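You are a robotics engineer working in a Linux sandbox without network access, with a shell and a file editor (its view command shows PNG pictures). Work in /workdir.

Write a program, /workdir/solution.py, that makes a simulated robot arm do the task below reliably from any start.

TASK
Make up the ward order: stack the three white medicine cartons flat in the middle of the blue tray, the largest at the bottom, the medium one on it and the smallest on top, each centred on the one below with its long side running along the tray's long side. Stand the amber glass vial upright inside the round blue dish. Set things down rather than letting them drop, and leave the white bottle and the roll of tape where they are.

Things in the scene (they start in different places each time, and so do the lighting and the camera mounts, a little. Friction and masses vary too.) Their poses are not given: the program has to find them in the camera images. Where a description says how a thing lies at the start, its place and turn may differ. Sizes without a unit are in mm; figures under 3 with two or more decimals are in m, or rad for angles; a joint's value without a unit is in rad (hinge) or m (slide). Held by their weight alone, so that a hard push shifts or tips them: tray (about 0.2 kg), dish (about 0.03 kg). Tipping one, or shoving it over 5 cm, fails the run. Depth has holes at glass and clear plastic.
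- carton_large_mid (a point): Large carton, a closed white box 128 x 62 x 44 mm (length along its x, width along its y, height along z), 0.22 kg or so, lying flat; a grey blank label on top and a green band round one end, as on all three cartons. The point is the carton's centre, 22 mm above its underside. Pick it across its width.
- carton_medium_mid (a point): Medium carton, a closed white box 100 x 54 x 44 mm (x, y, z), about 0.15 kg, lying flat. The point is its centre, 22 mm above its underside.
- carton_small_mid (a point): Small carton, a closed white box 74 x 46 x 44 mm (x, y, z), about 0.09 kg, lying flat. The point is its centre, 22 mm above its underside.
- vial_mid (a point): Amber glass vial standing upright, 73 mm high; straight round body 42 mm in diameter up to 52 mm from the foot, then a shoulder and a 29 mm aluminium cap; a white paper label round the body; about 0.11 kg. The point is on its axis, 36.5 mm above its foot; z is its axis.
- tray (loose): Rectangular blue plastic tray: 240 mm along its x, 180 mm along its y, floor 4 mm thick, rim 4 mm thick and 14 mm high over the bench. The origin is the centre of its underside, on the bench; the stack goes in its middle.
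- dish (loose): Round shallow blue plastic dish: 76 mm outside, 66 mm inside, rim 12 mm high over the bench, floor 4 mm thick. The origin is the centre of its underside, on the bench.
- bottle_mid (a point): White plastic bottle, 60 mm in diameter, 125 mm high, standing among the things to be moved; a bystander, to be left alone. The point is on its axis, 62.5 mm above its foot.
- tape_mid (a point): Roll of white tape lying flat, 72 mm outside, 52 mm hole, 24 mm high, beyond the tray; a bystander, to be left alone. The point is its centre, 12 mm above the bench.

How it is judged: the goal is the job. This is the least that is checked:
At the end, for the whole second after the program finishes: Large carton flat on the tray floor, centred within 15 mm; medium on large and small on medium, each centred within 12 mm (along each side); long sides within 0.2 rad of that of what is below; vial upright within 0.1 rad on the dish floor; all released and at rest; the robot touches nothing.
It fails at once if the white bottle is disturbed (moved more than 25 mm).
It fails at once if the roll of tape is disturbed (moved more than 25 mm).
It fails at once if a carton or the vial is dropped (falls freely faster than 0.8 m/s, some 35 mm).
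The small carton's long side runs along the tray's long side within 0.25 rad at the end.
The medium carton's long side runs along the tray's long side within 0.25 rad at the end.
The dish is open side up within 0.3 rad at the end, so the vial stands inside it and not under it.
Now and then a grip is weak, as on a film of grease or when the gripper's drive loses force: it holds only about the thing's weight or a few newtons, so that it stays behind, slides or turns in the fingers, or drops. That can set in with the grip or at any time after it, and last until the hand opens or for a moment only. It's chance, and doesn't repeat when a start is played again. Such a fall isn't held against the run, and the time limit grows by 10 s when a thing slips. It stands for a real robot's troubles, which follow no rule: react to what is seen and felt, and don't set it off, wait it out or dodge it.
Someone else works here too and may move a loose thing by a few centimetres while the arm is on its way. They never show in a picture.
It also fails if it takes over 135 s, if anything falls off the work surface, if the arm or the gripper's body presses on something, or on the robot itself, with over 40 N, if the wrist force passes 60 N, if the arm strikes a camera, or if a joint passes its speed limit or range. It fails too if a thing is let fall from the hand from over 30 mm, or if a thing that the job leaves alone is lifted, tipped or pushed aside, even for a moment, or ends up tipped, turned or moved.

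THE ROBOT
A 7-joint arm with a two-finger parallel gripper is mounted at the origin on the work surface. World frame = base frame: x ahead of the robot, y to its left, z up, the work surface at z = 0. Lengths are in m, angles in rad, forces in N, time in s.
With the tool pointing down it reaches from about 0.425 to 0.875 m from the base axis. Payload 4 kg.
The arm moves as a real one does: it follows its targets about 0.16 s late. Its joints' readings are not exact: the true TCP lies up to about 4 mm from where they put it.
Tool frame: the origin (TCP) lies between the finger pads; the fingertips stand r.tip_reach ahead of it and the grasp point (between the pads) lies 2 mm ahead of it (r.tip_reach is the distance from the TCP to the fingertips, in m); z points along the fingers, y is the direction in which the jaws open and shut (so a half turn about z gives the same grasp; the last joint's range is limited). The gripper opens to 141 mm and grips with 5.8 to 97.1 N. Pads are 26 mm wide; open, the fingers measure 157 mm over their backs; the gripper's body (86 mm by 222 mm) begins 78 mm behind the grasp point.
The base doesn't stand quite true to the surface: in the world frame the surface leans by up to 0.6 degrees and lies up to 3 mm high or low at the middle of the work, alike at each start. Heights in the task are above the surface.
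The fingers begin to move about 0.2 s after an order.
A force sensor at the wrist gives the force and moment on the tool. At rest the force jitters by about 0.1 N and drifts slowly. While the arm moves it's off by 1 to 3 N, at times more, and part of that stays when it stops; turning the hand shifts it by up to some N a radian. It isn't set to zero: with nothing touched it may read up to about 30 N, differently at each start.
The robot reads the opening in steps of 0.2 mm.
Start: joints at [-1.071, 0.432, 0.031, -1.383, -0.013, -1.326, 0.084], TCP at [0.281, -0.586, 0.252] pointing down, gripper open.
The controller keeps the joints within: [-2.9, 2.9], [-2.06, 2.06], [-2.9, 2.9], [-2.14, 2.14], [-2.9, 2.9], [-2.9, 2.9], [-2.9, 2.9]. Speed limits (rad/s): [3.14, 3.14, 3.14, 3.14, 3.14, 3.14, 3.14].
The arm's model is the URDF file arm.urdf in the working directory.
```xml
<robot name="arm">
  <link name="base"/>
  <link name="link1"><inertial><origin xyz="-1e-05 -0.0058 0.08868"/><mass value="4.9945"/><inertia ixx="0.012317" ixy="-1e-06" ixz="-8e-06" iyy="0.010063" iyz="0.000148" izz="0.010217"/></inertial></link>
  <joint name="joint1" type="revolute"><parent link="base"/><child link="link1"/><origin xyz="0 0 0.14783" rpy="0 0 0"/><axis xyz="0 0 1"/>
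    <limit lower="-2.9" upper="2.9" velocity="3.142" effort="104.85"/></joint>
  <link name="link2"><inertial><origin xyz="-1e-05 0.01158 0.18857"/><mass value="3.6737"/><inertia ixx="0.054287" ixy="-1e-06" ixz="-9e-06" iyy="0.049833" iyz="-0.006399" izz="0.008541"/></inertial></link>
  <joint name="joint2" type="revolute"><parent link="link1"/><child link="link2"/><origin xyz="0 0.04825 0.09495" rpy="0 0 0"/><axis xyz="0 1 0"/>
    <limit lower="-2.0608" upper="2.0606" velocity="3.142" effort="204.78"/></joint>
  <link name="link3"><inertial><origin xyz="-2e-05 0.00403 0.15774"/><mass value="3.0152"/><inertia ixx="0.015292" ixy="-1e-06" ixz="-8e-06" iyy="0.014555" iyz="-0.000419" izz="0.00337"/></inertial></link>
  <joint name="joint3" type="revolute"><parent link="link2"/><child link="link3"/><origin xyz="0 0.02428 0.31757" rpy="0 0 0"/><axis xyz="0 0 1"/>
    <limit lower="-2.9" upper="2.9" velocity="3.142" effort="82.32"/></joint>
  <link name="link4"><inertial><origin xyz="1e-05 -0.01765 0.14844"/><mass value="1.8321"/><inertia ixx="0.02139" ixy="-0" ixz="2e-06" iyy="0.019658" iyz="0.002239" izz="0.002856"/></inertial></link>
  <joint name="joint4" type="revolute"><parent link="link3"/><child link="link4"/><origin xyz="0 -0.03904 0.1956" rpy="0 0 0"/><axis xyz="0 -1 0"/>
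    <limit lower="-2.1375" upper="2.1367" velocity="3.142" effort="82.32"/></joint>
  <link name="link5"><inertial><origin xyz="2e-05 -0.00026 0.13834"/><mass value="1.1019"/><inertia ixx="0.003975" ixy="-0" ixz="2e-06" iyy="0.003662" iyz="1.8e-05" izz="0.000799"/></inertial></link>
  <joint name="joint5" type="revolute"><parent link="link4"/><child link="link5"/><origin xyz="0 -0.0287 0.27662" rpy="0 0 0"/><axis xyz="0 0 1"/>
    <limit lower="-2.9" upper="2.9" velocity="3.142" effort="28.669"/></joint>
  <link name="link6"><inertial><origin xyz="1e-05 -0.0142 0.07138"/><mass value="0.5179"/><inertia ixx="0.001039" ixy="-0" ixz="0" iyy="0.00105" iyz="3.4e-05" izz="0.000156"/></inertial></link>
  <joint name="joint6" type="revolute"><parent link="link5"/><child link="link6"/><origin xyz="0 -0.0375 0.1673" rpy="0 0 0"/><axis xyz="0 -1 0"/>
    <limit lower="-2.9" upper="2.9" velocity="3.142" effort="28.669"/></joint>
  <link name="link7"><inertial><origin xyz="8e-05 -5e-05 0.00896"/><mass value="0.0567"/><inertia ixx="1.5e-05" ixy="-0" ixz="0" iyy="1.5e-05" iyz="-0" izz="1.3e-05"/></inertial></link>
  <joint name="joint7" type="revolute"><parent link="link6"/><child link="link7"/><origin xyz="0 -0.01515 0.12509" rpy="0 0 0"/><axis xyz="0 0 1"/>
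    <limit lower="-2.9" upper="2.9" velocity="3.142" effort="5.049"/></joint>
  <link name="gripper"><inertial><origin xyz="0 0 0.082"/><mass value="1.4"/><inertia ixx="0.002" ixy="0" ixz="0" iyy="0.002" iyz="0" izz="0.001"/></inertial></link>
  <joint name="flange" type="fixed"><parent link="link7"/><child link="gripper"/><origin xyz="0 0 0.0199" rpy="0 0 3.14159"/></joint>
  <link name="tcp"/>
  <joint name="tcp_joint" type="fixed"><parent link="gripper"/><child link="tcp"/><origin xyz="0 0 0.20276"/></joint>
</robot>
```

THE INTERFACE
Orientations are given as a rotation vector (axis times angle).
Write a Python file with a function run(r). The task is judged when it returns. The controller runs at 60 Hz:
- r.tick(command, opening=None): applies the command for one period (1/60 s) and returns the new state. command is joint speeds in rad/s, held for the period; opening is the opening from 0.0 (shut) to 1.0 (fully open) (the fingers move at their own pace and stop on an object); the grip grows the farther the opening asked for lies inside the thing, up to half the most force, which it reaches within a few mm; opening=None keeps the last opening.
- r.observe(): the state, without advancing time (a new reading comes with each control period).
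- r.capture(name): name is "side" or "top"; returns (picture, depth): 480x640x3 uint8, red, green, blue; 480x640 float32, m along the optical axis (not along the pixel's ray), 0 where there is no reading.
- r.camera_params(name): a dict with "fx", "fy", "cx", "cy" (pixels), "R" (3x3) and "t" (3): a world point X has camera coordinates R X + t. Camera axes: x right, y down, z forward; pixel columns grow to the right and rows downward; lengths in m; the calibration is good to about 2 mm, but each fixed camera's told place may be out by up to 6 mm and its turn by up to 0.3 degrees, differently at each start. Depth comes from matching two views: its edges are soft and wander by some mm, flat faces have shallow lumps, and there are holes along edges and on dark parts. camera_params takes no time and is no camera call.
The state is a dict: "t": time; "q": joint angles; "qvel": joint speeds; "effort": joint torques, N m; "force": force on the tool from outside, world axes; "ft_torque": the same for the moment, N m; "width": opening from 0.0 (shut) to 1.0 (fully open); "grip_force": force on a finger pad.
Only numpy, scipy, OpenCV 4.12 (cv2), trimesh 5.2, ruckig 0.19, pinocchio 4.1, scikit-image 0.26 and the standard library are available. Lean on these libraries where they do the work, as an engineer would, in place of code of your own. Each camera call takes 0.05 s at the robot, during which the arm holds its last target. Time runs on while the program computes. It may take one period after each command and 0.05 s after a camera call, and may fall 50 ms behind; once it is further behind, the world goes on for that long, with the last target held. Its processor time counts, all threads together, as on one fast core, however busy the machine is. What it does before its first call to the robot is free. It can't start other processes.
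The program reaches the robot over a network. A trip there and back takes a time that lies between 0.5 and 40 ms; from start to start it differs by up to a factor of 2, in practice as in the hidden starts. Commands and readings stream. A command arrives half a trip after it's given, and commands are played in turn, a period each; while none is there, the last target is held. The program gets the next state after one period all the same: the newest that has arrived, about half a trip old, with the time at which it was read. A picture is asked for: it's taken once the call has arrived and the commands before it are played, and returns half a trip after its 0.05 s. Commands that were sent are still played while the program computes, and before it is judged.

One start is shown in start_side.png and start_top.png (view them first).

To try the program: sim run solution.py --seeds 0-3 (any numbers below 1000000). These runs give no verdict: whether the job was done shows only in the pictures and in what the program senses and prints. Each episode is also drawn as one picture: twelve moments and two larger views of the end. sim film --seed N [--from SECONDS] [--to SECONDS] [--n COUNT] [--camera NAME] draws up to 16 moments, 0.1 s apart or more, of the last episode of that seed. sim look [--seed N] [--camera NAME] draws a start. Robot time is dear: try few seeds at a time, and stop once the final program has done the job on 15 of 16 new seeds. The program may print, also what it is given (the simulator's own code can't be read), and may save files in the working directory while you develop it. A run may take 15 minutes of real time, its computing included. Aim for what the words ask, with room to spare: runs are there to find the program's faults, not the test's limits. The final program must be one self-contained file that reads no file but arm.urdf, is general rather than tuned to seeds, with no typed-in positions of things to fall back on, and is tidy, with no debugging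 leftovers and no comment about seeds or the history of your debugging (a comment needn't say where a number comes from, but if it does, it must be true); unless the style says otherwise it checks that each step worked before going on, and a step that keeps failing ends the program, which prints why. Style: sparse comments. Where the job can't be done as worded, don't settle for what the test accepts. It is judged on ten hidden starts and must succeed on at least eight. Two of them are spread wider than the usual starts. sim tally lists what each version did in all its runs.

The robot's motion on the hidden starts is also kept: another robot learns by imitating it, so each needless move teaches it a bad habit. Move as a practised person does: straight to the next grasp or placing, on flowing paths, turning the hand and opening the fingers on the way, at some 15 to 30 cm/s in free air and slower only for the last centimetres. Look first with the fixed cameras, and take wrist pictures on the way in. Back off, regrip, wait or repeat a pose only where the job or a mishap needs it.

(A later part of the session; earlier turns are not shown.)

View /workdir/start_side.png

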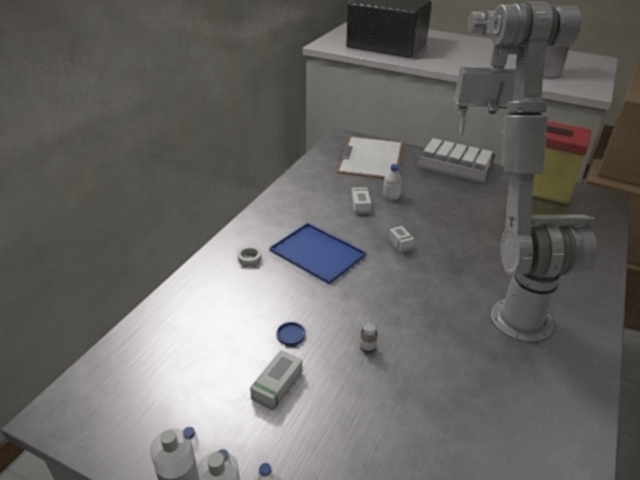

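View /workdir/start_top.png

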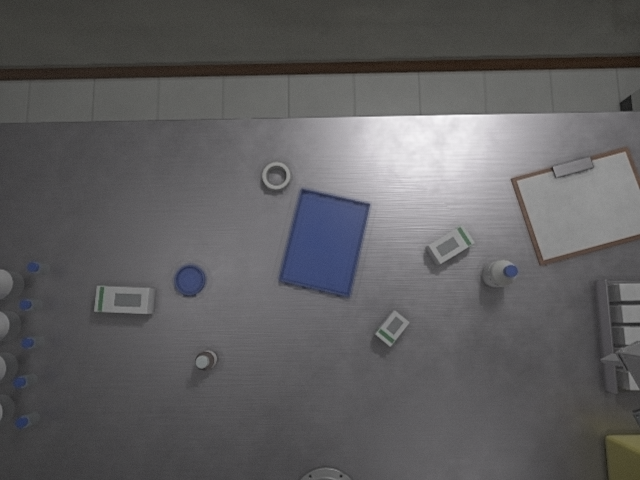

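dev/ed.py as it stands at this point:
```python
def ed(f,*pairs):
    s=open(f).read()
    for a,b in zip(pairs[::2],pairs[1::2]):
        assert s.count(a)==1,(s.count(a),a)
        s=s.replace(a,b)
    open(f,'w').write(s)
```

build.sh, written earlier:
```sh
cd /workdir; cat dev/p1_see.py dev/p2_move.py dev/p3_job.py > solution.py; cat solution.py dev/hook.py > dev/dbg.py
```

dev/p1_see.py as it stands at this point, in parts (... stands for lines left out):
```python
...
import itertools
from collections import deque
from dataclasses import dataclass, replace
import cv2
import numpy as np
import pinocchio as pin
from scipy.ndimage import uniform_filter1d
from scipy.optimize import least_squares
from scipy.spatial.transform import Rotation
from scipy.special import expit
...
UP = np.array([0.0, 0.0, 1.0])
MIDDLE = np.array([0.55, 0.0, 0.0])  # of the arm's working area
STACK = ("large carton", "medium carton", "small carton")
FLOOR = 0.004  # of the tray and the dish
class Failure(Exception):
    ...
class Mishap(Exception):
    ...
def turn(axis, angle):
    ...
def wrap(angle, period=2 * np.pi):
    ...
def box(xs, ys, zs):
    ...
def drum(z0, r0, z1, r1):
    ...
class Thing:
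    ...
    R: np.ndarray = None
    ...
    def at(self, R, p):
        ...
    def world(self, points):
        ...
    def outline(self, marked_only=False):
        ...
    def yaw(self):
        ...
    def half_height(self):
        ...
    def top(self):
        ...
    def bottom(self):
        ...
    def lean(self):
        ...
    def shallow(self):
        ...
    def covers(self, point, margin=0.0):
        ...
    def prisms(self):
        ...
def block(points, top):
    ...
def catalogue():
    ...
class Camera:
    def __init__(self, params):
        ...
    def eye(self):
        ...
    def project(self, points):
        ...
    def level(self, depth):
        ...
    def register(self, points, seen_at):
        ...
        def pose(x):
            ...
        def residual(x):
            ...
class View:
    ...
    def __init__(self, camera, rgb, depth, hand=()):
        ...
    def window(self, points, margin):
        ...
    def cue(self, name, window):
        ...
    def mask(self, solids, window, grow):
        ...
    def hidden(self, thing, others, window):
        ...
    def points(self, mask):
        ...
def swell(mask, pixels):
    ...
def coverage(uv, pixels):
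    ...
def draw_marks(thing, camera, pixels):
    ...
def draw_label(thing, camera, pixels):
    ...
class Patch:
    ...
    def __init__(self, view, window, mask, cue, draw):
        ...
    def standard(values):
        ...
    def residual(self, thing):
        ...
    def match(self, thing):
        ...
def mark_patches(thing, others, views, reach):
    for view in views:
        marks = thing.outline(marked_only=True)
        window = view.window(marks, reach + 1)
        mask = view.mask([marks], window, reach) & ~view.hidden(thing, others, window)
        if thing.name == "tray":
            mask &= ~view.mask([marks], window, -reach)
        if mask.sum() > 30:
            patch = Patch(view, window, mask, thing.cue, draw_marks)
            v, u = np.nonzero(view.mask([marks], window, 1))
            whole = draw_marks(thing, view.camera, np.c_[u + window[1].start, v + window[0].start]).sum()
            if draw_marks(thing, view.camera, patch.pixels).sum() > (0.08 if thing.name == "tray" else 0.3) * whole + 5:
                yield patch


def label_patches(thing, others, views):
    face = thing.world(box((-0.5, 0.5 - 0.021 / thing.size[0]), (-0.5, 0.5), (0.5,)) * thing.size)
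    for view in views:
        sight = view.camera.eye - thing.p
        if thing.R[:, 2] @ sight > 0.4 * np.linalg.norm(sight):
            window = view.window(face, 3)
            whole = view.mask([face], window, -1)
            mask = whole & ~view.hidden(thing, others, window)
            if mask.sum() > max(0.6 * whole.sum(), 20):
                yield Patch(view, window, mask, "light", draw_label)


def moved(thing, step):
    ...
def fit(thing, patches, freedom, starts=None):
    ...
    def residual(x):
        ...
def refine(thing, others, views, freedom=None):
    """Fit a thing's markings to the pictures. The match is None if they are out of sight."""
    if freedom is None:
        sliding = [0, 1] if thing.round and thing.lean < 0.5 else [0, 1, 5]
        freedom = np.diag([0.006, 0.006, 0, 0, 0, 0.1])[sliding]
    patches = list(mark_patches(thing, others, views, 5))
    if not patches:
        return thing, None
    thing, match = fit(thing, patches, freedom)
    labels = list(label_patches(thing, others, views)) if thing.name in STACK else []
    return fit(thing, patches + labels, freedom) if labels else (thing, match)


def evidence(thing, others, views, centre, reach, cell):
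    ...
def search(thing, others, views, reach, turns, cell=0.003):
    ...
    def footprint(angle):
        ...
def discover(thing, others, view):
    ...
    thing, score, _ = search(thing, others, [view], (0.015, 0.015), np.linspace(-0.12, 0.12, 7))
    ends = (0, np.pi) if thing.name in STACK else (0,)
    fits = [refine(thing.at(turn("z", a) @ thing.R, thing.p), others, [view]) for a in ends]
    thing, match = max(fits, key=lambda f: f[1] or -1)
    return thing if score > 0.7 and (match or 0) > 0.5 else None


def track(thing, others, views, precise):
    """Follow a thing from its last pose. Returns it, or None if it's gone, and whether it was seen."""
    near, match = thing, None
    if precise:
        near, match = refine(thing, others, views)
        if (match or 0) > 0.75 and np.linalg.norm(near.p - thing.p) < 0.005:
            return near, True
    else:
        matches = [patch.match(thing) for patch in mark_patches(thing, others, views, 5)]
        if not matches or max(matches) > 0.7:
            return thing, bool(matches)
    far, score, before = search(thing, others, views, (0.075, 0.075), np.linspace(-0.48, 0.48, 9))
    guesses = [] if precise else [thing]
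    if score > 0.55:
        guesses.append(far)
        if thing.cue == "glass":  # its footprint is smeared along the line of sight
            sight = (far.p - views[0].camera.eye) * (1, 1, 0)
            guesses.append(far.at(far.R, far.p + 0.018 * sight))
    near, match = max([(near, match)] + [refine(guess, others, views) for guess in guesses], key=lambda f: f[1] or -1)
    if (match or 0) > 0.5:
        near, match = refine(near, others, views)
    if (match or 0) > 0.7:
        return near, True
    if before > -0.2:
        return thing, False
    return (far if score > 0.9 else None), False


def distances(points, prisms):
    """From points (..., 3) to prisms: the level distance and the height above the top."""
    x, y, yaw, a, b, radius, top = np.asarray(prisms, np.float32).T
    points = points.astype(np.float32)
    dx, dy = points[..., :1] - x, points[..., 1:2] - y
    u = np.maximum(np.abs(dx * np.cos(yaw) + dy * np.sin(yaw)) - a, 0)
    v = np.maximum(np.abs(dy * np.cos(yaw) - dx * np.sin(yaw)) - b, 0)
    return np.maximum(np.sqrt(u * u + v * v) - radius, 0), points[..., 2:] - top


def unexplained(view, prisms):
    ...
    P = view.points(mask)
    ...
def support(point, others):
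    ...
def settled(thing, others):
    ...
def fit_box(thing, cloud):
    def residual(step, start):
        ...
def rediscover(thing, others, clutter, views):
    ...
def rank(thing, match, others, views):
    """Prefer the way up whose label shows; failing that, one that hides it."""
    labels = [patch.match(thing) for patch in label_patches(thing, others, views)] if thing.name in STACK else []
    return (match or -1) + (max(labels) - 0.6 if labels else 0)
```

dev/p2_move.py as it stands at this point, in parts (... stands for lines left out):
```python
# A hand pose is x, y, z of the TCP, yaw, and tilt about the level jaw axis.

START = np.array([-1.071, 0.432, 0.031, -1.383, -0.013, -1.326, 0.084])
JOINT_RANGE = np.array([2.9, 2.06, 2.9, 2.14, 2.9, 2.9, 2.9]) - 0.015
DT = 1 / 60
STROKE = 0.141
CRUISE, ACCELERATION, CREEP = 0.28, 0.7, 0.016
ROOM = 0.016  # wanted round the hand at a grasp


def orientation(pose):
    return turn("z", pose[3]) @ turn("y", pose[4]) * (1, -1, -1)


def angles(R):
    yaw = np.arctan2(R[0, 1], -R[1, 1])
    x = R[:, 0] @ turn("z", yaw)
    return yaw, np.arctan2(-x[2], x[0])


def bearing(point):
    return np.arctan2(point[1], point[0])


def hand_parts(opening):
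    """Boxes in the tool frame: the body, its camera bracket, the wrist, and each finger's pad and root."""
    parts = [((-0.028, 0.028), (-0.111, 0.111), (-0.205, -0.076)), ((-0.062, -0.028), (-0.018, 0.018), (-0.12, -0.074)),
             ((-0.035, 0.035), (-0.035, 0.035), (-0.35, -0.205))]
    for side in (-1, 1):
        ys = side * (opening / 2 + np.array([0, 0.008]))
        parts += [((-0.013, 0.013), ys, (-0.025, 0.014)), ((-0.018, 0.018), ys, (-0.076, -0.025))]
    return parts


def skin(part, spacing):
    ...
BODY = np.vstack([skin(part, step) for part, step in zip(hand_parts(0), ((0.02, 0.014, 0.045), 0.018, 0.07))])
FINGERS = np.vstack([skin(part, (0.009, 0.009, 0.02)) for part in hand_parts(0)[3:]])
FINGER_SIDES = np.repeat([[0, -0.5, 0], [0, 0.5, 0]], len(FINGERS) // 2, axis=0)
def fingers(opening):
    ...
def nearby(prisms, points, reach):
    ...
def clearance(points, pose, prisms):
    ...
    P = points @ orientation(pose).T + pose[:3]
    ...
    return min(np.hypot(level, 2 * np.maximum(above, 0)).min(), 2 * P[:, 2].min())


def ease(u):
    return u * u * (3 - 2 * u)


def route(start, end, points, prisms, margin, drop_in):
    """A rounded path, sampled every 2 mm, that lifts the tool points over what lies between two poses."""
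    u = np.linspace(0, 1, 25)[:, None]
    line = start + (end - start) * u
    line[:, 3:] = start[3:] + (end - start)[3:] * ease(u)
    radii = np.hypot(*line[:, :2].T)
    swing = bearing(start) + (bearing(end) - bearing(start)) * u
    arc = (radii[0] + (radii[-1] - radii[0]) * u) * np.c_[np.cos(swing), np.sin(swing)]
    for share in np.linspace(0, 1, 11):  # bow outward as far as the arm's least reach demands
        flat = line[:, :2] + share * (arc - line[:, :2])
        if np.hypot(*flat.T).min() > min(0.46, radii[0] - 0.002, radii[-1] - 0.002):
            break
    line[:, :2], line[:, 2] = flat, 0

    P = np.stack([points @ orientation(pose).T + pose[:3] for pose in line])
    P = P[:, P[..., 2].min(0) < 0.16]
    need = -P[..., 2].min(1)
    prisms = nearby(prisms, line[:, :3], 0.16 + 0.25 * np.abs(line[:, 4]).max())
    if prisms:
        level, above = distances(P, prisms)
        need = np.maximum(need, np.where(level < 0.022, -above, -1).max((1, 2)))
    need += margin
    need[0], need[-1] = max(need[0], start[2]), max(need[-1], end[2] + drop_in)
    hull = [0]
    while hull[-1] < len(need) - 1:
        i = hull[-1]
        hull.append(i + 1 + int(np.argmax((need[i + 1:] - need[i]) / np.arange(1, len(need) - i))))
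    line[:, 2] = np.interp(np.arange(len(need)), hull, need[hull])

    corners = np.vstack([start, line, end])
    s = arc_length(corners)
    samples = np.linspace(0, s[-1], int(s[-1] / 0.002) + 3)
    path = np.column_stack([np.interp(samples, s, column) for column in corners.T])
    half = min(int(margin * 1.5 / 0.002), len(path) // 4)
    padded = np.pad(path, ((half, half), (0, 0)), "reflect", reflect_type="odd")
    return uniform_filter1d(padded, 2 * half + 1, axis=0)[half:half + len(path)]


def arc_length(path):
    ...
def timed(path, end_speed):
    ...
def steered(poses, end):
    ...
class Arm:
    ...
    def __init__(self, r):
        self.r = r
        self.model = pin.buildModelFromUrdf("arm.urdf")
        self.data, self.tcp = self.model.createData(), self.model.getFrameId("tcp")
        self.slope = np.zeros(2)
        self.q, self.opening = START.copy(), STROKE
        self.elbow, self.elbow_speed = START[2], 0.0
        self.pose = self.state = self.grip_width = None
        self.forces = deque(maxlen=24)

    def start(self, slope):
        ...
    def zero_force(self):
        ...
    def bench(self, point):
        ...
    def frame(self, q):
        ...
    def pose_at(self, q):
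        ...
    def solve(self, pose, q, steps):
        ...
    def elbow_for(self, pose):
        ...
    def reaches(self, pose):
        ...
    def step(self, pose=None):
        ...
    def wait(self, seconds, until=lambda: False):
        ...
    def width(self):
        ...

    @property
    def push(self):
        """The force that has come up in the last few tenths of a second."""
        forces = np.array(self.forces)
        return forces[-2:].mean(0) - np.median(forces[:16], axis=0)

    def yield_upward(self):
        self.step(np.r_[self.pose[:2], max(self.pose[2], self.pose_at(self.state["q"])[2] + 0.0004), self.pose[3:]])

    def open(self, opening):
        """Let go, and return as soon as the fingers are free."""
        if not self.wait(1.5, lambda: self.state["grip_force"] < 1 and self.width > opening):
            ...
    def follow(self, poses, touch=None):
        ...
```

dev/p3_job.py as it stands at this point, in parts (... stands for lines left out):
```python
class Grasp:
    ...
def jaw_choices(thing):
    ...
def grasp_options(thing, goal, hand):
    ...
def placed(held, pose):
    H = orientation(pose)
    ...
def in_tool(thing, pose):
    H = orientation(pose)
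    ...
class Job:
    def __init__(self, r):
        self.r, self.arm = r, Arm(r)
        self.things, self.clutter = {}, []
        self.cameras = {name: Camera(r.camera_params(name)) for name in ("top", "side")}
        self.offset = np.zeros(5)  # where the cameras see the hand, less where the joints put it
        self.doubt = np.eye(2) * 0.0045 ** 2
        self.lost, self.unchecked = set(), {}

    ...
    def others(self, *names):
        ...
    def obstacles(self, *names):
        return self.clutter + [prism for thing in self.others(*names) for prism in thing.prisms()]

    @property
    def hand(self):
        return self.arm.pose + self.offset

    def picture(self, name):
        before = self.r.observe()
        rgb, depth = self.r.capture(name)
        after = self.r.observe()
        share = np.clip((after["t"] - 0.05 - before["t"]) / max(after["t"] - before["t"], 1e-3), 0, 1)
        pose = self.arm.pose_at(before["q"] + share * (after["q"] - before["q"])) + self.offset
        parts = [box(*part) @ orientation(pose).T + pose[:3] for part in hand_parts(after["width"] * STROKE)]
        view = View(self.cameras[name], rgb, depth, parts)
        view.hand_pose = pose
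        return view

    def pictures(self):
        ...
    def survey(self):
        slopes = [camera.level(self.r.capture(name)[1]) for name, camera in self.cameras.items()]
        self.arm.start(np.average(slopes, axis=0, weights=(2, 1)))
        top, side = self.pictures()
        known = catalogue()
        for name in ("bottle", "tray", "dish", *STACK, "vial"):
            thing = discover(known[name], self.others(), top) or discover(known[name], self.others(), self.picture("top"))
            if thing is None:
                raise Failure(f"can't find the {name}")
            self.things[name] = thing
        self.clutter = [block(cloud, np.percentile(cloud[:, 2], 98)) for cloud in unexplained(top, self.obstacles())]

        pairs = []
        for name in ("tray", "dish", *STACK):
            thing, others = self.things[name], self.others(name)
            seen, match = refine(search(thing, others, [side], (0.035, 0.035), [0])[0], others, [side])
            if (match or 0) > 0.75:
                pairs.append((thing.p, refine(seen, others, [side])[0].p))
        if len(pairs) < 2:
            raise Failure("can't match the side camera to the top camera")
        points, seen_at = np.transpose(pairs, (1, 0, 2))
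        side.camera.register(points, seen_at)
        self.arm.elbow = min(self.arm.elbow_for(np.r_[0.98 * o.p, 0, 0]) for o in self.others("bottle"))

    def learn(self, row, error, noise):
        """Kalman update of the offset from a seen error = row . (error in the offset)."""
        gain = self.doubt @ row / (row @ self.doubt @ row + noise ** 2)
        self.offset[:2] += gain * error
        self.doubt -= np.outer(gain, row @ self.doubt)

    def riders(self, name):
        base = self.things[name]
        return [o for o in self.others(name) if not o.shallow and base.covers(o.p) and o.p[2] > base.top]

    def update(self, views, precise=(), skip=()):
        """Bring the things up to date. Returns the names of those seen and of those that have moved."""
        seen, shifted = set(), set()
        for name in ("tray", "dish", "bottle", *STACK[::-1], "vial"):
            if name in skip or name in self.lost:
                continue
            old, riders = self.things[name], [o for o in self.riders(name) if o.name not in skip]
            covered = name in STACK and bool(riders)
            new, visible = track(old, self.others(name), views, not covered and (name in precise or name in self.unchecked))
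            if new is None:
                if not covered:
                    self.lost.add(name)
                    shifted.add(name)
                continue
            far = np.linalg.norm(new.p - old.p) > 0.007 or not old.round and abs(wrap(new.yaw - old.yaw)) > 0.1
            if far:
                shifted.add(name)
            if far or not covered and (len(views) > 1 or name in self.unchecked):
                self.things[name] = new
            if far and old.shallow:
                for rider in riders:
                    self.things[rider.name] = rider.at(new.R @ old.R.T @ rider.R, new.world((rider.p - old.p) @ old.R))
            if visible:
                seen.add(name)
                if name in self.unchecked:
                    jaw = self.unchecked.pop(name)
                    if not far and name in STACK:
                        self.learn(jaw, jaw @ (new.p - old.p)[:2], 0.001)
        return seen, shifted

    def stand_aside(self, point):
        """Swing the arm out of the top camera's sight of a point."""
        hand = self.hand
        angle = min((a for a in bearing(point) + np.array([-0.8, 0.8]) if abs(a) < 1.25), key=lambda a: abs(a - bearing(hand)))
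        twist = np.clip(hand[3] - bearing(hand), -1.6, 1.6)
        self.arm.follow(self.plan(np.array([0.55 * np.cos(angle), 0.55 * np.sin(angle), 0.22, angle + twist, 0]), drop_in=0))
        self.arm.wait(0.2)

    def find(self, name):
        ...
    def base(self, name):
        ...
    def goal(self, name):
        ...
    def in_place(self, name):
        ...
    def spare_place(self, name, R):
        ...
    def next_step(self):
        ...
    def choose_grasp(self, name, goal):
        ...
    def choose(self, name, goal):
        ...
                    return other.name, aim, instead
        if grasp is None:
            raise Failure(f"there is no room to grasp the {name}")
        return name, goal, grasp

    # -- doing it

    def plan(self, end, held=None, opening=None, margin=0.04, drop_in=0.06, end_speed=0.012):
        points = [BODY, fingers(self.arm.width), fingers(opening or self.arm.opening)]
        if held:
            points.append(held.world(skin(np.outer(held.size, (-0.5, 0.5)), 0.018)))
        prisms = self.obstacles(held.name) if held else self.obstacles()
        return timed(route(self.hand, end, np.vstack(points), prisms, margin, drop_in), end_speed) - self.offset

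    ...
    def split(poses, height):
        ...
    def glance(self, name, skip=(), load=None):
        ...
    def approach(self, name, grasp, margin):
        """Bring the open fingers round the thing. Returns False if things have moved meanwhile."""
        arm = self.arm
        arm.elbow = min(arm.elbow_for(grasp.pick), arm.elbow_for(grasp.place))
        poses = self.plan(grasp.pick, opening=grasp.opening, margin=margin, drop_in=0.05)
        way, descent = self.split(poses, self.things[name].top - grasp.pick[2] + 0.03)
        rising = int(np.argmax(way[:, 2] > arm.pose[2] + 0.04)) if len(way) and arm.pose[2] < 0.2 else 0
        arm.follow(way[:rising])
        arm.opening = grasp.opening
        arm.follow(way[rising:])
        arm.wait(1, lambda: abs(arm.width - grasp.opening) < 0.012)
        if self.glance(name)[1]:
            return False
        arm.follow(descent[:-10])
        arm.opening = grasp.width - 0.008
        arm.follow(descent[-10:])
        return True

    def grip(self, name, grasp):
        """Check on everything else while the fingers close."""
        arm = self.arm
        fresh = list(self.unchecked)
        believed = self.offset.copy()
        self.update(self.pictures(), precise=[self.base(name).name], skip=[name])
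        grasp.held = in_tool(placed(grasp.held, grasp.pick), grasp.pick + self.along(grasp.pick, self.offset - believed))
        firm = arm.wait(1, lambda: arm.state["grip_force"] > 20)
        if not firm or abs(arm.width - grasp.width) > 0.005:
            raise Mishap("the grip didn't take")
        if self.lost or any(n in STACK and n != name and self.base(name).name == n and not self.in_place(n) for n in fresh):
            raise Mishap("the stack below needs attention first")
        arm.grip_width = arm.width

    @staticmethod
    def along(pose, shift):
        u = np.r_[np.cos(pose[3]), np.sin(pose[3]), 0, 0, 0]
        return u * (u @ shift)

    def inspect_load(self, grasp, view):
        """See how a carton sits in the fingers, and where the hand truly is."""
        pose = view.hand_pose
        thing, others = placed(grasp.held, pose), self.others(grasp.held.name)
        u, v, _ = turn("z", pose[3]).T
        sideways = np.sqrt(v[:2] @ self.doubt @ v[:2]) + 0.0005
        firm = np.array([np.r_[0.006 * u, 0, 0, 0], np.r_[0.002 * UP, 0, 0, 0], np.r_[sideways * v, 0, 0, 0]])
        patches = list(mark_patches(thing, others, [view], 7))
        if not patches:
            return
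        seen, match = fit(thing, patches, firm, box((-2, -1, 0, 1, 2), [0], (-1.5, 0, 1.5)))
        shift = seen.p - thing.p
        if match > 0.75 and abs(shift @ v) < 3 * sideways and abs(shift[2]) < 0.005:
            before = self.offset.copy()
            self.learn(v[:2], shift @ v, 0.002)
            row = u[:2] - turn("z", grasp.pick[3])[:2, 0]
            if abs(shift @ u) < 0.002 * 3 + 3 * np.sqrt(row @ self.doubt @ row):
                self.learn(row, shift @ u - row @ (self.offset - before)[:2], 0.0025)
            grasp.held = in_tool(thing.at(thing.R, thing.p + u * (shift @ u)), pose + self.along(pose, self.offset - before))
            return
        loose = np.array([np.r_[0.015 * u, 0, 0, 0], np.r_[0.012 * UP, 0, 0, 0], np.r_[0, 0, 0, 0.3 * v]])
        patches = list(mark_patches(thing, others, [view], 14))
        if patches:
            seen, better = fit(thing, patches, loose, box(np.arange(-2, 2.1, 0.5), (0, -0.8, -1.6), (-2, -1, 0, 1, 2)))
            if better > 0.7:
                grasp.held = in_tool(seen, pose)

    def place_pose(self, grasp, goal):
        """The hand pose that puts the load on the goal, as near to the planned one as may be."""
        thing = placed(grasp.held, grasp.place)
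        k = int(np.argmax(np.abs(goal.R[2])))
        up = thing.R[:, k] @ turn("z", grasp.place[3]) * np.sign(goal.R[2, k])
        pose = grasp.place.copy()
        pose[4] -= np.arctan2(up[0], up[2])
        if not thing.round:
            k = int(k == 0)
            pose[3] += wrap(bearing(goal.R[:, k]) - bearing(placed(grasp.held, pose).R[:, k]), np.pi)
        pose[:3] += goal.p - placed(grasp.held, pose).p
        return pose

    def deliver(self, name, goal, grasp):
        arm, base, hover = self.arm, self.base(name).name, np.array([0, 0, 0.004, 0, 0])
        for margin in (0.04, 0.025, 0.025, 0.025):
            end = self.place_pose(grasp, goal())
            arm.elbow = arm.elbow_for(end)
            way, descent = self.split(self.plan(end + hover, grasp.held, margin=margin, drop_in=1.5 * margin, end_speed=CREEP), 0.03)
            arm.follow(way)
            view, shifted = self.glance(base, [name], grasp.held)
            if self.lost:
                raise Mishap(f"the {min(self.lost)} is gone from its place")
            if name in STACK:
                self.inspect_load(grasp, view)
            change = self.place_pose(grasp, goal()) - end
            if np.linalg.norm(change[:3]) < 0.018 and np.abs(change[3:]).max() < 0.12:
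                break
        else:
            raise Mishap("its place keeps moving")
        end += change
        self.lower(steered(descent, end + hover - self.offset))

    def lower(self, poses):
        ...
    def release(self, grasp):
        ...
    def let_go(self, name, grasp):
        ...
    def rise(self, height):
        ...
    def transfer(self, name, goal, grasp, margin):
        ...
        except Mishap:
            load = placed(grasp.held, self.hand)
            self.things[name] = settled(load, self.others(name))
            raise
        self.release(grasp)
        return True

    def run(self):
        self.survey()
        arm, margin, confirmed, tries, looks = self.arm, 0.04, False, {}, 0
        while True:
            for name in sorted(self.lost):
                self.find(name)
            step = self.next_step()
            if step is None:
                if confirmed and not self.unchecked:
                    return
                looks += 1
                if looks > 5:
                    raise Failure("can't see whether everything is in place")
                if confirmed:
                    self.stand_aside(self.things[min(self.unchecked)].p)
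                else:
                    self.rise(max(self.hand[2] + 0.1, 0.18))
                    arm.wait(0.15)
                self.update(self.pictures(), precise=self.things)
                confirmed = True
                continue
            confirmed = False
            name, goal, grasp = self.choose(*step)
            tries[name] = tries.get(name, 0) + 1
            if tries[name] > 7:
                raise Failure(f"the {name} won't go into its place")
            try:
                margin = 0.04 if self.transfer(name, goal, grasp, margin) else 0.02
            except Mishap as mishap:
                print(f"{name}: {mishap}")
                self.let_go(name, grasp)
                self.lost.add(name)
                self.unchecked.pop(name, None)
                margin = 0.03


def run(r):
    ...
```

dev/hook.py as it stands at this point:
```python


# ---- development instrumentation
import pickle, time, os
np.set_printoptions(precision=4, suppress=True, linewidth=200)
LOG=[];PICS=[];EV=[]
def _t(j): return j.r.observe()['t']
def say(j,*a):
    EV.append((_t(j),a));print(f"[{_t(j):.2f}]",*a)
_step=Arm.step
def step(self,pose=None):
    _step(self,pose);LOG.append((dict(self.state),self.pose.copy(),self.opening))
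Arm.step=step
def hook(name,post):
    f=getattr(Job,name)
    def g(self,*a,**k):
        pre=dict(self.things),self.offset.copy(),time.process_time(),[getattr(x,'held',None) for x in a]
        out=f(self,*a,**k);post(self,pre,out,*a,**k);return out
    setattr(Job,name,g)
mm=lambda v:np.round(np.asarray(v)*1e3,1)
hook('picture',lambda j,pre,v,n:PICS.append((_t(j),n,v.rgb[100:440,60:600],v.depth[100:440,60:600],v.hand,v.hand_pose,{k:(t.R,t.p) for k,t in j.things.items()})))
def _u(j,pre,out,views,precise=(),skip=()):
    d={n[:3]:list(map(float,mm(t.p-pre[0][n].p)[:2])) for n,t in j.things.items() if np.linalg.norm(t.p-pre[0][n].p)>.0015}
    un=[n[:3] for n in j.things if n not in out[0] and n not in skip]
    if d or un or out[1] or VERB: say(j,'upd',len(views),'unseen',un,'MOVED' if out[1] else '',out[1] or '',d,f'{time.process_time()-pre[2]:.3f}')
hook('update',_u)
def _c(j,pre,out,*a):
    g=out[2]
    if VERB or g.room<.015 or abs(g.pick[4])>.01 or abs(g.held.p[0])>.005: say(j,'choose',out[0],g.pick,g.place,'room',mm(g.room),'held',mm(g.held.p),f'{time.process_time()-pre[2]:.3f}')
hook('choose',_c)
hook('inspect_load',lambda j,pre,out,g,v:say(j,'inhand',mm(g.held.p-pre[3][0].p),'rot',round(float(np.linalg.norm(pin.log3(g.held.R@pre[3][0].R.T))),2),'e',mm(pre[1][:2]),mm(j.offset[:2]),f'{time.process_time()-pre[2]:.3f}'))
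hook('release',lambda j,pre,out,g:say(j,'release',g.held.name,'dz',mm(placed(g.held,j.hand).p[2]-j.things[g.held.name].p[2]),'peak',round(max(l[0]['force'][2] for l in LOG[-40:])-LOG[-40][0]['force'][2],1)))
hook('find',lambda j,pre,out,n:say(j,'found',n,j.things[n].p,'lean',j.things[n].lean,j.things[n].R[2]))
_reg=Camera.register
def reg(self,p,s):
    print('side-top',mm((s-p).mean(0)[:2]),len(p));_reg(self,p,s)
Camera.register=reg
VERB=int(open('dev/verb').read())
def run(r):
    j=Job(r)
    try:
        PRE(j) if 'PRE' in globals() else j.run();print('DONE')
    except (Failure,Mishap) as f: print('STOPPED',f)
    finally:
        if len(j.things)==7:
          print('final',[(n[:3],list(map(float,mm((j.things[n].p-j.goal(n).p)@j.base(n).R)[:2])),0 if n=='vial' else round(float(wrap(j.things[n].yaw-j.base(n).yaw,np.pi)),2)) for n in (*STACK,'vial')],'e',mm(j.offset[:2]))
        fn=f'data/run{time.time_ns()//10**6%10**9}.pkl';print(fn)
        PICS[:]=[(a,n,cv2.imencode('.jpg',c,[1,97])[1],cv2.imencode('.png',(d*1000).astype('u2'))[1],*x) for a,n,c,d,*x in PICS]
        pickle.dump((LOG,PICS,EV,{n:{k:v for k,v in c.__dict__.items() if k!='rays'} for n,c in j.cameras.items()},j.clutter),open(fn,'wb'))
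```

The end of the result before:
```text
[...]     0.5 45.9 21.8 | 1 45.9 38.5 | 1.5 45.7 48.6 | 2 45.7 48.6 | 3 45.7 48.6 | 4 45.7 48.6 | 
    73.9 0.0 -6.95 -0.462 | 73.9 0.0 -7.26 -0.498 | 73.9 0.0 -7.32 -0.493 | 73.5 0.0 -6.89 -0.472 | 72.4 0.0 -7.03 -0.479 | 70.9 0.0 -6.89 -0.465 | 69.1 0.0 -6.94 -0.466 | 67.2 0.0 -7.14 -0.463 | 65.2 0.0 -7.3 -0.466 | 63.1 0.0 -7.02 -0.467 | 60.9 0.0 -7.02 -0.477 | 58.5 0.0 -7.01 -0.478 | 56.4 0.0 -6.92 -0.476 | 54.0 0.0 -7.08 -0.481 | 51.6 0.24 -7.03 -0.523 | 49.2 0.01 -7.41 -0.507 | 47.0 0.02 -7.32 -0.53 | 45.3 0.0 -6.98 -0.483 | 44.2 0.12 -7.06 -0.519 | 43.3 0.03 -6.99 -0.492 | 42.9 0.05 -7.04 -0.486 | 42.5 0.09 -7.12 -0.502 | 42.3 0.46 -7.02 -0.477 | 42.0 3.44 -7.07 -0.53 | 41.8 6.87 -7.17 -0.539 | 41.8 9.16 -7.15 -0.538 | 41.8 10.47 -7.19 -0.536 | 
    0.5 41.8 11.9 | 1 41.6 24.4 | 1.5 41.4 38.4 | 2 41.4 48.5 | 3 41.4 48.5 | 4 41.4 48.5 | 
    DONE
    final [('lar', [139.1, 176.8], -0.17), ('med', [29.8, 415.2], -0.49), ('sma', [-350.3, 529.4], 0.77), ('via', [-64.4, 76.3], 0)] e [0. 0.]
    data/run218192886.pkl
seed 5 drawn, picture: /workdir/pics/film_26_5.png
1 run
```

```bash
cd /workdir/dev; python3 - <<'E'
from ed import ed
s=open('p1_see.py').read()
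a=s.index('def track(');b=s.index('def distances(')
s=s[:a]+'''def agreement(thing, others, views):
    """How well the thing's markings match as it lies (None if hidden), and whether it's in full view."""
    marks, labels = list(mark_patches(thing, others, views, 5)), list(label_patches(thing, others, views))
    if not marks:
        return None, False
    return np.mean([patch.match(thing) for patch in marks + labels]), bool(labels) or thing.name not in STACK


def track(thing, others, views, precise):
    """Follow a thing from its last pose. Returns it, or None if it's gone, and whether it was seen well."""
    old, clear = agreement(thing, others, views)
    if old is None and not precise or (old or 0) > 0.7 and not (precise and clear):
        return thing, old is not None and clear
    near, match = refine(thing, others, views)
    if clear and (match or 0) > 0.78 and np.linalg.norm(near.p - thing.p) < 0.006:
        return near, True
    far, score, before = search(thing, others, views, (0.075, 0.075), np.linspace(-0.48, 0.48, 9))
    guesses = [far] if score > 0.55 else []
    if guesses and thing.cue == "glass":  # its footprint is smeared along the line of sight
        guesses.append(far.at(far.R, far.p + 0.018 * (far.p - views[0].camera.eye) * (1, 1, 0)))
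    near, match = max([(near, match)] + [refine(guess, others, views) for guess in guesses], key=lambda f: f[1] or -1)
    if (match or 0) > 0.5:
        near, match = refine(near, others, views)
    if (match or 0) > 0.7:
        clear = agreement(near, others, views)[1]
        shift = np.linalg.norm(near.p - thing.p)
        if clear and shift < 0.006 or match > (old or 0) + 0.15 and (clear or shift > 0.012):
            return near, clear
        return thing, False
    if before > -0.2 or (old or 0) > 0.5:
        return thing, False
    return (far if score > 0.9 else None), False


'''+s[b:]
open('p1_see.py','w').write(s)
ed('p1_see.py','(0.08 if thing.name == "tray" else 0.3)','(0.1 if thing.shallow else 0.3)',
'''def label_patches(thing, others, views):
''','''def label_patches(thing, others, views):
    if thing.name not in STACK:
        return
''',
'list(label_patches(thing, others, views)) if thing.name in STACK else []\n    return fit','list(label_patches(thing, others, views))\n    return fit',
' for patch in label_patches(thing, others, views)] if thing.name in STACK else []',' for patch in label_patches(thing, others, views)]',
'max(0.6 * whole.sum(), 20)','max(0.5 * whole.sum(), 20)')

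s=open('p2_move.py').read()
a=s.index('    def yield_upward(')
s=s[:a]+'''    def halt(self, rise=0.0):
        """Take the target back to where the arm is."""
        here, target = self.pose_at(self.state["q"]), self.pose
        here[2] += rise
        here[3] = target[3] + wrap(here[3] - target[3])
        for u in np.linspace(0, 1, 2 + min(int(np.linalg.norm((here - target)[:3]) / 0.005), 5))[1:]:
            self.step(target + u * (here - target))

    def open(self, width):
        """Return as soon as the fingers are free and wider than width."""
        if not self.wait(1.5, lambda: self.state["grip_force"] < 1 and self.width > width):
            raise Failure("the fingers don't open")
        self.zero_force()

    def close(self, yaw):
        """Wait for a firm grip. Returns the thing's offset along the jaw axis, if it could be felt."""
        readings = []
        while len(readings) < 60 and self.state["grip_force"] < FIRM:
            self.step()
            readings.append((self.width, self.state["grip_force"], self.state["ft_torque"] @ turn("z", yaw)[:, 0]))
        if self.state["grip_force"] < FIRM:
            raise Mishap("the grip didn't take")
        self.step()
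        if len(readings) < 3:
            return None
        width, pad, moment = np.transpose(readings)
        first = int(np.argmax(pad > 0.04))
        if first < 2:
            return None
        offset = (width[first - 1:first + 1].mean() - self.width) / 2
        if offset < 0.002:
            return 0.0
        nudge = moment[first:min(first + 2, len(moment) - 1)].mean() - moment[first - 2:first].mean()
        return np.sign(nudge) * offset if abs(nudge) > 0.025 else None

    def follow(self, poses, until=lambda: False):
        """Returns True if until() ends it early. A knock or a lost load is a mishap."""
        slack = 0
        for i, pose in enumerate(poses):
            self.step(pose)
            if until():
                return True
            if np.linalg.norm(self.push) > 10:
                self.halt(0.001)
                self.wait(0.25)
                self.zero_force()
                raise Mishap("the hand met something")
            slack = slack + 1 if self.loaded and self.state["grip_force"] < 0.8 else 0
            if slack > 3:
                self.loaded = False
                index = np.minimum(i + np.cumsum(np.linspace(1, 0, 14)), len(poses) - 1)
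                for ahead in np.column_stack([np.interp(index, np.arange(len(poses)), c) for c in poses.T]):
                    self.step(ahead)
                raise Mishap("it slipped out of the fingers")
        return False

    def lower(self, poses):
        """Follow the poses down, then creep on until the load is felt to rest."""
        if self.follow(poses, lambda: self.push[2] > 4):
            free = self.state["force"][2] - self.push[2]
            self.halt()
            self.wait(0.15)
            if self.state["force"][2] - free > 4:
                return
            self.zero_force()
        bottom = poses[-1] - (0, 0, HOVER + 0.009, 0, 0)
        creep = np.linspace(self.pose, bottom, int(np.linalg.norm((bottom - self.pose)[:3]) / (CREEP * DT)) + 2)
        if self.follow(creep[1:], lambda: self.push[2] > 2.5):
            self.halt(0.0003)
'''
open('p2_move.py','w').write(s)
ed('p2_move.py','self.pose = self.state = self.grip_width = None','self.pose = self.state = None\n        self.loaded = False',
'ROOM = 0.016  # wanted round the hand at a grasp\n','ROOM = 0.016  # wanted round the hand at a grasp\nHOVER = 0.004  # height from which a load creeps down\nFIRM = 30\n',
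'def route(start, end, points, prisms, margin, drop_in):','def route(start, end, points, prisms, margin, lift, drop_in):',
'max(need[0], start[2])','max(need[0], start[2] + lift)',
'def hand_parts(opening):','def hand_parts(opening, body_front=-0.076):',
'(-0.205, -0.076)), ((-0.062','(-0.205, body_front)), ((-0.062')

s=open('p3_job.py').read()
a=s.index('    def learn(');b=s.index('    def riders(')
s=s[:a]+'''    def learn(self, row, error, noise):
        """Kalman update from error = row . (offset x, offset y, the load's shift along the pads)."""
        spread = row @ self.doubt @ row + noise ** 2
        if error ** 2 > 12 * spread:
            return np.zeros(3)
        gain = self.doubt @ row / spread
        self.doubt -= np.outer(gain, row @ self.doubt)
        self.offset[:2] += gain[:2] * error
        return gain * error

    def learn_from_load(self, yaw, shift, noises):
        """Learn from a load seen off by shift. Returns its shift along the pads."""
        u, v, _ = turn("z", yaw).T
        change = self.learn(v, v @ shift, noises[1])
        return (change + self.learn(u + UP, u @ shift - (u + UP) @ change, noises[0]))[2]

'''+s[b:]
a=s.index('            old, riders = ');b=s.index('    def stand_aside(')
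s=s[:a]+'''            old, riders = self.things[name], [o for o in self.riders(name) if o.name not in skip]
            if riders and name in STACK:
                continue
            new, visible = track(old, self.others(name), views, name in precise or name in self.unchecked)
            if new is None:
                self.lost.add(name)
                shifted.add(name)
                continue
            far = np.linalg.norm(new.p - old.p) > 0.008 or not old.round and abs(wrap(new.yaw - old.yaw)) > 0.1
            if far:
                shifted.add(name)
            if far or name in self.unchecked or len(views) > 1 and not riders:
                self.things[name] = new
            if far and name == "tray":
                for rider in riders:
                    self.things[rider.name] = rider.at(new.R @ old.R.T @ rider.R, new.world((rider.p - old.p) @ old.R))
            if visible:
                seen.add(name)
                self.unchecked.discard(name)
                if self.last_release and self.last_release[0] == name:
                    self.learn_from_load(self.last_release[1], new.p - old.p, (0.0015, 0.001))
                    self.last_release = None
        return seen, shifted

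'''+s[b:]
a=s.index('    def grip(');b=s.index('    def place_pose(')
s=s[:a]+'''    def grip(self, name, grasp):
        """Check on everything else while the fingers close, and feel where the thing is."""
        arm, views = self.arm, self.pictures()
        felt = arm.close(grasp.pick[3])
        if abs(arm.width - grasp.width) > 0.004:
            raise Mishap("the fingers closed on something of the wrong width")
        base = self.base(name).name
        fresh = base in self.unchecked and base in STACK
        self.update(views, precise=[base], skip=[name])
        if self.lost or fresh and not self.in_place(base):
            raise Mishap("something else needs attention first")

        u, v, _ = turn("z", grasp.pick[3]).T
        thing = placed(grasp.held, grasp.pick)
        if felt is not None:
            self.learn(v, v @ (thing.p - self.sensed_hand[:3]) - felt, 0.002)
        carry = np.array([[1, 0, 0], [0, 1, 0], -u])
        self.doubt = carry @ self.doubt @ carry.T + np.diag([0, 0, 0.002 ** 2])
        self.last_release = None
        pose = np.r_[self.sensed_hand[:3], grasp.pick[3:]]
        self.things[name] = thing.at(thing.R, thing.p - v * (v @ (thing.p - pose[:3])))
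        grasp.held = in_tool(self.things[name], pose)
        grasp.pick = self.hand
        arm.loaded = True

    def inspect_load(self, grasp, view):
        """See how a carton sits in the fingers, and where the hand truly is."""
        pose = view.hand_pose
        thing, others = placed(grasp.held, pose), self.others(grasp.held.name)
        u, v, _ = turn("z", pose[3]).T
        sideways = np.sqrt(v @ self.doubt @ v) + 0.0005
        firm = np.c_[[0.006 * u, 0.002 * UP, sideways * v], np.zeros((3, 3))]
        loose = np.array([np.r_[0.015 * u, 0, 0, 0], np.r_[0.012 * UP, 0, 0, 0], np.r_[0, 0, 0, 0.3 * v]])
        patches = list(mark_patches(thing, others, [view], 7))
        if not patches:
            return
        seen, match = fit(thing, patches, firm, box((-2, -1, 0, 1, 2), [0], (-1.5, 0, 1.5)))
        shift = seen.p - thing.p
        if match > 0.75 and abs(shift @ u) < 0.015 and abs(shift[2]) < 0.005:
            along = self.learn_from_load(pose[3], shift, (0.0015, 0.004))
            grasp.held = in_tool(thing.at(thing.R, thing.p + along * u), pose)
            return
        patches = list(mark_patches(thing, others, [view], 14))
        if patches:
            seen, better = fit(thing, patches, loose, box(np.arange(-2, 2.1, 0.5), (0, -0.8, -1.6), (-2, -1, 0, 1, 2)))
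            if better > max(0.75, match + 0.1):
                grasp.held = in_tool(seen, pose)
                self.doubt[2, 2] += 0.005 ** 2

'''+s[b:]
a=s.index('    def deliver(');b=s.index('    def run(self)')
s=s[:a]+'''    def carry(self, grasp, end, margin, lift):
        poses = self.plan(end + (0, 0, HOVER, 0, 0), grasp.held, None, margin, lift, 1.5 * margin, CREEP)
        return self.split(poses, 0.03)

    def lift(self, name, goal, grasp):
        """Grip and set off; if the grip gives way at once, put the thing back and grip again.
        Returns the end pose and the rest of the way."""
        arm = self.arm
        for _ in range(4):
            self.grip(name, grasp)
            end = self.place_pose(grasp, goal())
            way, descent = self.carry(grasp, end, 0.04, 0.06)
            start = arm.pose
            clear = int(np.argmax(np.r_[np.linalg.norm(way[:, :3] - start[:3], axis=1) > 0.055, True]))
            if not arm.follow(way[:clear], lambda: arm.state["grip_force"] < FIRM / 2):
                return end, way[clear:], descent
            print(f"{name}: the grip is weak, setting it back")
            arm.halt(0.003)
            back = np.linspace(arm.pose, start, int(np.linalg.norm((start - arm.pose)[:3]) / (0.04 * DT)) + 8)
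            if arm.follow(back, lambda: arm.push[2] > 5):
                arm.halt()
            arm.loaded, arm.opening = False, grasp.opening
            arm.open(grasp.width + 0.004)
            arm.follow(np.linspace(arm.pose, start, 10))
            arm.opening = grasp.width - 0.008
        raise Mishap("the grip keeps giving way")

    def deliver(self, name, goal, grasp):
        arm, base = self.arm, self.base(name).name
        end, way, descent = self.lift(name, goal, grasp)
        arm.opening = min(arm.width, grasp.width - 0.00015) - 0.00035  # half force: the pads give before the wrist does
        for _ in range(4):
            arm.follow(way)
            view, shifted = self.glance(base, [name], grasp.held)
            if self.lost:
                raise Mishap(f"the {min(self.lost)} is gone from its place")
            if name in STACK:
                self.inspect_load(grasp, view)
            change = self.place_pose(grasp, goal()) - end
            end = end + change
            if np.linalg.norm(change[:3]) < 0.018 and np.abs(change[3:]).max() < 0.12:
                arm.lower(steered(descent, end + (0, 0, HOVER, 0, 0) - self.offset))
                return
            arm.elbow = arm.elbow_for(end)
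            way, descent = self.carry(grasp, end, 0.025, 0)
        raise Mishap("its place keeps moving")

    def release(self, grasp):
        arm, name = self.arm, grasp.held.name
        arm.loaded, arm.opening = False, grasp.opening
        arm.open(grasp.width + 0.001)
        self.things[name] = settled(placed(grasp.held, self.sensed_hand), self.others(name))
        self.unchecked |= {name, "dish"} if name == "vial" else {name}
        self.last_release = (name, self.hand[3]) if name in STACK else None

    def recover(self, name, grasp):
        """After a mishap: set down what is still held, open the fingers and rise clear."""
        arm = self.arm
        if arm.loaded:
            load = placed(grasp.held, self.hand)
            spot = self.spare_place(name, settled(load, self.others(name)).R)
            grasp.place = self.hand
            try:
                arm.lower(np.vstack(self.carry(grasp, self.place_pose(grasp, spot), 0.04, 0.02)))
            except Mishap:
                if arm.loaded:
                    raise
            self.release(grasp)
        arm.opening = grasp.opening
        arm.open(grasp.width + 0.004)
        self.rise(self.things[name].top + 0.06)
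        self.lost.add(name)
        self.unchecked.discard(name)
        self.last_release = None

    def rise(self, height):
        if height > self.hand[2] + 0.01:
            self.arm.follow(timed(np.linspace(self.arm.pose, np.r_[self.arm.pose[:2], height, self.arm.pose[3:]], 40), 0.05))
        self.arm.wait(0.15)

    def transfer(self, name, goal, grasp, margin):
        if not self.approach(name, grasp, margin):
            return False
        try:
            self.deliver(name, goal, grasp)
        except Mishap:
            load = placed(grasp.held, self.sensed_hand)
            if np.linalg.norm((load.p - self.things[name].p)[:2]) > 0.04:
                self.things[name] = settled(load, self.others(name))
            raise
        self.release(grasp)
        return True

'''+s[b:]
open('p3_job.py','w').write(s)
ed('p3_job.py',
'''        self.doubt = np.eye(2) * 0.0045 ** 2
        self.lost, self.unchecked = set(), {}''','''        self.doubt = np.eye(3) * 0.0045 ** 2
        self.lost, self.unchecked, self.last_release = set(), set(), None''',
'''    def picture(self, name):''','''    @property
    def sensed_hand(self):
        return self.arm.pose_at(self.arm.state["q"]) + self.offset

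    def picture(self, name):''',
'hand_parts(after["width"] * STROKE)','hand_parts(after["width"] * STROKE, -0.088)',
'''        side.camera.register(points, seen_at)
''','''        across = turn("z", bearing(MIDDLE - side.camera.eye))[:2, 1]
        self.offset[:2] = 0.4 * across * (across @ np.mean(points - seen_at, axis=0)[:2])  # the truth lies between the two
        side.camera.register(points, seen_at)
''',
'margin=0.04, drop_in=0.06, end_speed=0.012','margin=0.04, lift=0.0, drop_in=0.06, end_speed=0.012',
'prisms, margin, drop_in), end_speed)','prisms, margin, lift, drop_in), end_speed)',
'''        arm.follow(descent[:-10])
        arm.opening = grasp.width - 0.008
        arm.follow(descent[-10:])
''','''        descent = steered(descent, grasp.pick - self.offset)
        arm.follow(descent[:-4])
        arm.opening = grasp.width - 0.008
        arm.follow(descent[-4:])
''',
'''                    arm.wait(0.15)
''','',
'''                self.let_go(name, grasp)
                self.lost.add(name)
                self.unchecked.pop(name, None)
''','''                self.recover(name, grasp)
''',
'        arm, margin, confirmed, tries, looks = self.arm, 0.04','        margin, confirmed, tries, looks = 0.04')
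ed('hook.py',"un=[n[:3] for n in j.things if n not in out[0] and n not in skip]","un=[n[:3] for n in j.things if n not in out[0] and n not in skip and (n in precise or n in j.unchecked) and not(n in STACK and j.riders(n))]",
"_reg=Camera","""_close=Arm.close
def close(self,yaw):
    f=_close(self,yaw);print(f'[{self.state["t"]:.2f}] felt',None if f is None else mm(f),'yaw',round(yaw,2),'w',mm(self.width));return f
Arm.close=close
hook('grip',lambda j,pre,out,n,g:say(j,'e',mm(pre[1][:2]),mm(j.offset[:2])))
hook('stand_aside',lambda j,pre,out,p:say(j,'ASIDE'))
_reg=Camera""",
"'peak',","'grip',round(LOG[-30][0]['grip_force']),'peak',",
"lambda j,pre,out,g,v:say(","lambda j,pre,out,g,v:g.held is pre[3][0] or say(")
E
sh build.sh; cd ..; rm data/run*; sim run dev/dbg.py --seeds 11,2,20,21 | cut -c1-220
```

```text
seed 11: ran (31.85 s, 0.74 s of it while the program computed)
  peaks (forces smoothed over 0.04 s; joint_speed as a share of its limit): {'wrist_N': 15.24, 'joint_speed': 0.59}
  printed:
    side-top [12.4  3. ] 5
    [0.63] choose large carton [0.392  0.3351 0.028  0.0081 0.    ] [ 0.4571  0.0533  0.032  -0.2791  0.    ] room 16.0 held [30. -0.  6.] 0.020
    [5.78] felt 0.0 yaw 0.01 w 62.0
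    [5.78] e [-4.6 -2. ] [-4.6 -1.1]
    [7.81] inhand [ 2.5 -0.   0. ] rot 0.0 e [-4.6 -1.1] [-5.7 -1.9] 0.012
    [9.03] release large carton dz 0.1 grip 26 peak 18.1
    [10.72] upd 1 unseen ['med']   {'lar': [0.1, 2.2]} 0.029
    [10.78] upd 2 unseen ['med']   {} 0.027
    [11.93] felt 0.0 yaw 1.07 w 53.8
    [11.93] e [-3.6 -0.7] [-3.4 -0.8]
    [14.87] release medium carton dz 0.3 grip 26 peak 9.7
    [17.51] upd 1 unseen ['sma']   {} 0.039
    [17.56] upd 2 unseen ['sma']   {} 0.026
    [18.71] felt None yaw 0.53 w 45.7
    [18.71] e [-3.6 -0.7] [-3.6 -0.7]
    [22.62] release small carton dz 0.2 grip 26 peak 8.8
    [25.20] felt 0.0 yaw -0.26 w 41.4
    [25.20] e [-3.2 -0.5] [-3.2 -0.5]
    [29.17] release vial dz -0.8 grip 26 peak 11.3
    [30.43] upd 2 unseen []   {'bot': [-0.5, -2.0], 'dis': [-3.2, 2.0]} 0.104
    DONE
    final [('lar', [0.5, -1.6], 0.0), ('med', [0.7, 0.5], -0.02), ('sma', [1.0, -1.0], -0.0), ('via', [3.6, -3.0], 0)] e [-3.2 -0.5]
    data/run218370213.pkl
seed 2: ran (31.81 s, 0.76 s of it while the program computed)
  peaks (forces smoothed over 0.04 s; joint_speed as a share of its limit): {'wrist_N': 14.53, 'joint_speed': 0.45}; upsets: ['carton_large was moved 19 mm at 3.6 s']
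  printed:
    side-top [ 2.3 11.3] 5
    [4.31] upd 1 unseen [] MOVED {'large carton'} {'lar': [16.5, -9.3]} 0.220
    [5.78] felt 7.7 yaw 0.84 w 62.0
    [5.78] e [-2.4 -1.1] [ 3. -6.]
    [7.93] inhand [-2.4 -0.  -0. ] rot 0.0 e [ 3. -6.] [ 3.9 -4.3] 0.012
    [9.12] release large carton dz 0.7 grip 24 peak 18.1
    [11.13] upd 1 unseen ['lar']   {} 0.055
    [12.28] felt -9.0 yaw -0.55 w 53.8
    [12.36] upd 2 unseen []   {'lar': [-1.3, 7.3]} 0.230
    [12.36] e [ 3.9 -4.3] [9.8 0.9]
    [15.67] release medium carton dz 0.1 grip 26 peak 14.4
    [17.72] upd 1 unseen []   {'med': [0.5, -2.0]} 0.037
    [18.86] felt 0.0 yaw 0.56 w 45.7
    [18.86] e [9.3 0.3] [9.4 0.3]
    [22.21] release small carton dz -0.8 grip 26 peak 15.7
    [23.82] upd 1 unseen []   {'sma': [2.1, -0.6]} 0.027
    [25.06] felt 0.0 yaw -0.26 w 41.4
    [25.06] e [9.6 0.2] [9.6 0.2]
    [29.16] release vial dz 0.4 grip 26 peak 9.3
    [30.41] upd 2 unseen []   {'via': [-0.9, 2.2]} 0.098
    DONE
    final [('lar', [3.2, -6.4], -0.03), ('med', [-1.1, 2.0], 0.04), ('sma', [1.8, -1.6], 0.01), ('via', [0.1, -0.1], 0)] e [9.6 0.2]
    data/run218366785.pkl
seed 20: ran (33.11 s, 1.01 s of it while the program computed)
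  peaks (forces smoothed over 0.04 s; joint_speed as a share of its limit): {'wrist_N': 7.46, 'joint_speed': 0.24}; upsets: ['carton_large was moved 26 mm at 3.4 s']
  printed:
    side-top [7.2 3.5] 5
    [4.29] upd 1 unseen [] MOVED {'large carton'} {'lar': [-21.6, 15.0]} 0.088
    [5.82] felt 4.8 yaw 0.49 w 62.0
    [5.82] e [-2.9 -1.3] [-1.1 -4.7]
    [9.03] release large carton dz -1.7 grip 24 peak 9.6
    [10.90] upd 1 unseen ['med']   {} 0.022
    [10.95] upd 2 unseen ['med']   {} 0.023
    [12.10] felt 0.0 yaw -0.82 w 53.8
    [12.10] e [-1.6 -5.2] [-1.  -5.1]
    [14.23] inhand [ 0.3 -0.   0. ] rot 0.0 e [-1.  -5.1] [-0.9 -5.1] 0.008
    [15.35] release medium carton dz 1.8 grip 26 peak 10.3
    [17.65] upd 1 unseen ['med']   {} 0.029
    [18.80] felt 0.0 yaw 1.44 w 45.7
    [18.85] e [-0.9 -5.1] [-1.  -5.1]
    [21.22] inhand [0.6 0.  0. ] rot 0.0 e [-1.  -5.1] [-0.7 -5.2] 0.016
    [22.58] release small carton dz -2.3 grip 26 peak 9.2
    [24.67] upd 1 unseen ['sma']   {} 0.020
    [25.89] felt None yaw 0.0 w 41.4
    [25.89] e [-0.7 -5.2] [-0.7 -5.3]
    [30.36] release vial dz -2.5 grip 21 peak 7.6
    [31.67] upd 2 unseen []   {'bot': [0.5, -3.5], 'dis': [-2.2, -0.9]} 0.161
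    DONE
    final [('lar', [-0.2, -0.7], 0.01), ('med', [-0.5, -0.5], 0.02), ('sma', [-0.0, -0.4], -0.01), ('via', [3.2, 0.9], 0)] e [-0.7 -5.3]
    data/run218363981.pkl
seed 21: ran (28.69 s, 0.89 s of it while the program computed)
  peaks (forces smoothed over 0.04 s; joint_speed as a share of its limit): {'wrist_N': 14.8, 'joint_speed': 0.54}
  printed:
    side-top [-14.7   2.2] 5
    [5.89] felt None yaw -0.92 w 62.0
    [5.89] e [4.5 2.1] [4.5 2.1]
    [7.74] inhand [2.6 0.  0. ] rot 0.0 e [4.5 2.1] [6.8 5.5] 0.016
    [8.89] release large carton dz 1.3 grip 24 peak 12.0
    [10.47] upd 1 unseen ['med']   {} 0.024
    [10.53] upd 2 unseen ['med']   {} 0.022
    [11.68] felt 0.0 yaw 0.42 w 54.0
    [11.68] e [6.8 6.3] [7.2 6.2]
    [13.40] inhand [ 0.5 -0.   0. ] rot 0.0 e [7.2 6.2] [7.3 6.1] 0.011
    [14.68] release medium carton dz -0.8 grip 19 peak 3.6
    [16.02] upd 1 unseen ['med']   {} 0.053
    [17.17] felt None yaw -1.0 w 45.7
    [17.17] e [7.3 6.1] [7.5 6.2]
    [18.63] inhand [ 0.5 -0.   0. ] rot 0.0 e [7.5 6.2] [7.8 6.1] 0.008
    [19.82] release small carton dz 0.5 grip 26 peak 8.6
    [22.52] felt 0.0 yaw -0.26 w 41.4
    [22.52] e [7.9 6. ] [7.9 6. ]
    [25.95] release vial dz -0.7 grip 21 peak 16.0
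    [27.23] upd 2 unseen []   {'via': [-0.1, 2.9]} 0.127
    DONE
    final [('lar', [-1.0, -0.8], 0.01), ('med', [-0.5, 0.9], 0.01), ('sma', [-1.5, 0.6], 0.01), ('via', [-0.1, 2.2], 0)] e [7.9 6. ]
    data/run218360473.pkl
seed 2 drawn, picture: /workdir/pics/film_30_2.png
seed 11 drawn, picture: /workdir/pics/film_30_11.png
seed 20 drawn, picture: /workdir/pics/film_30_20.png
seed 21 drawn, picture: /workdir/pics/film_30_21.png
4 run
```

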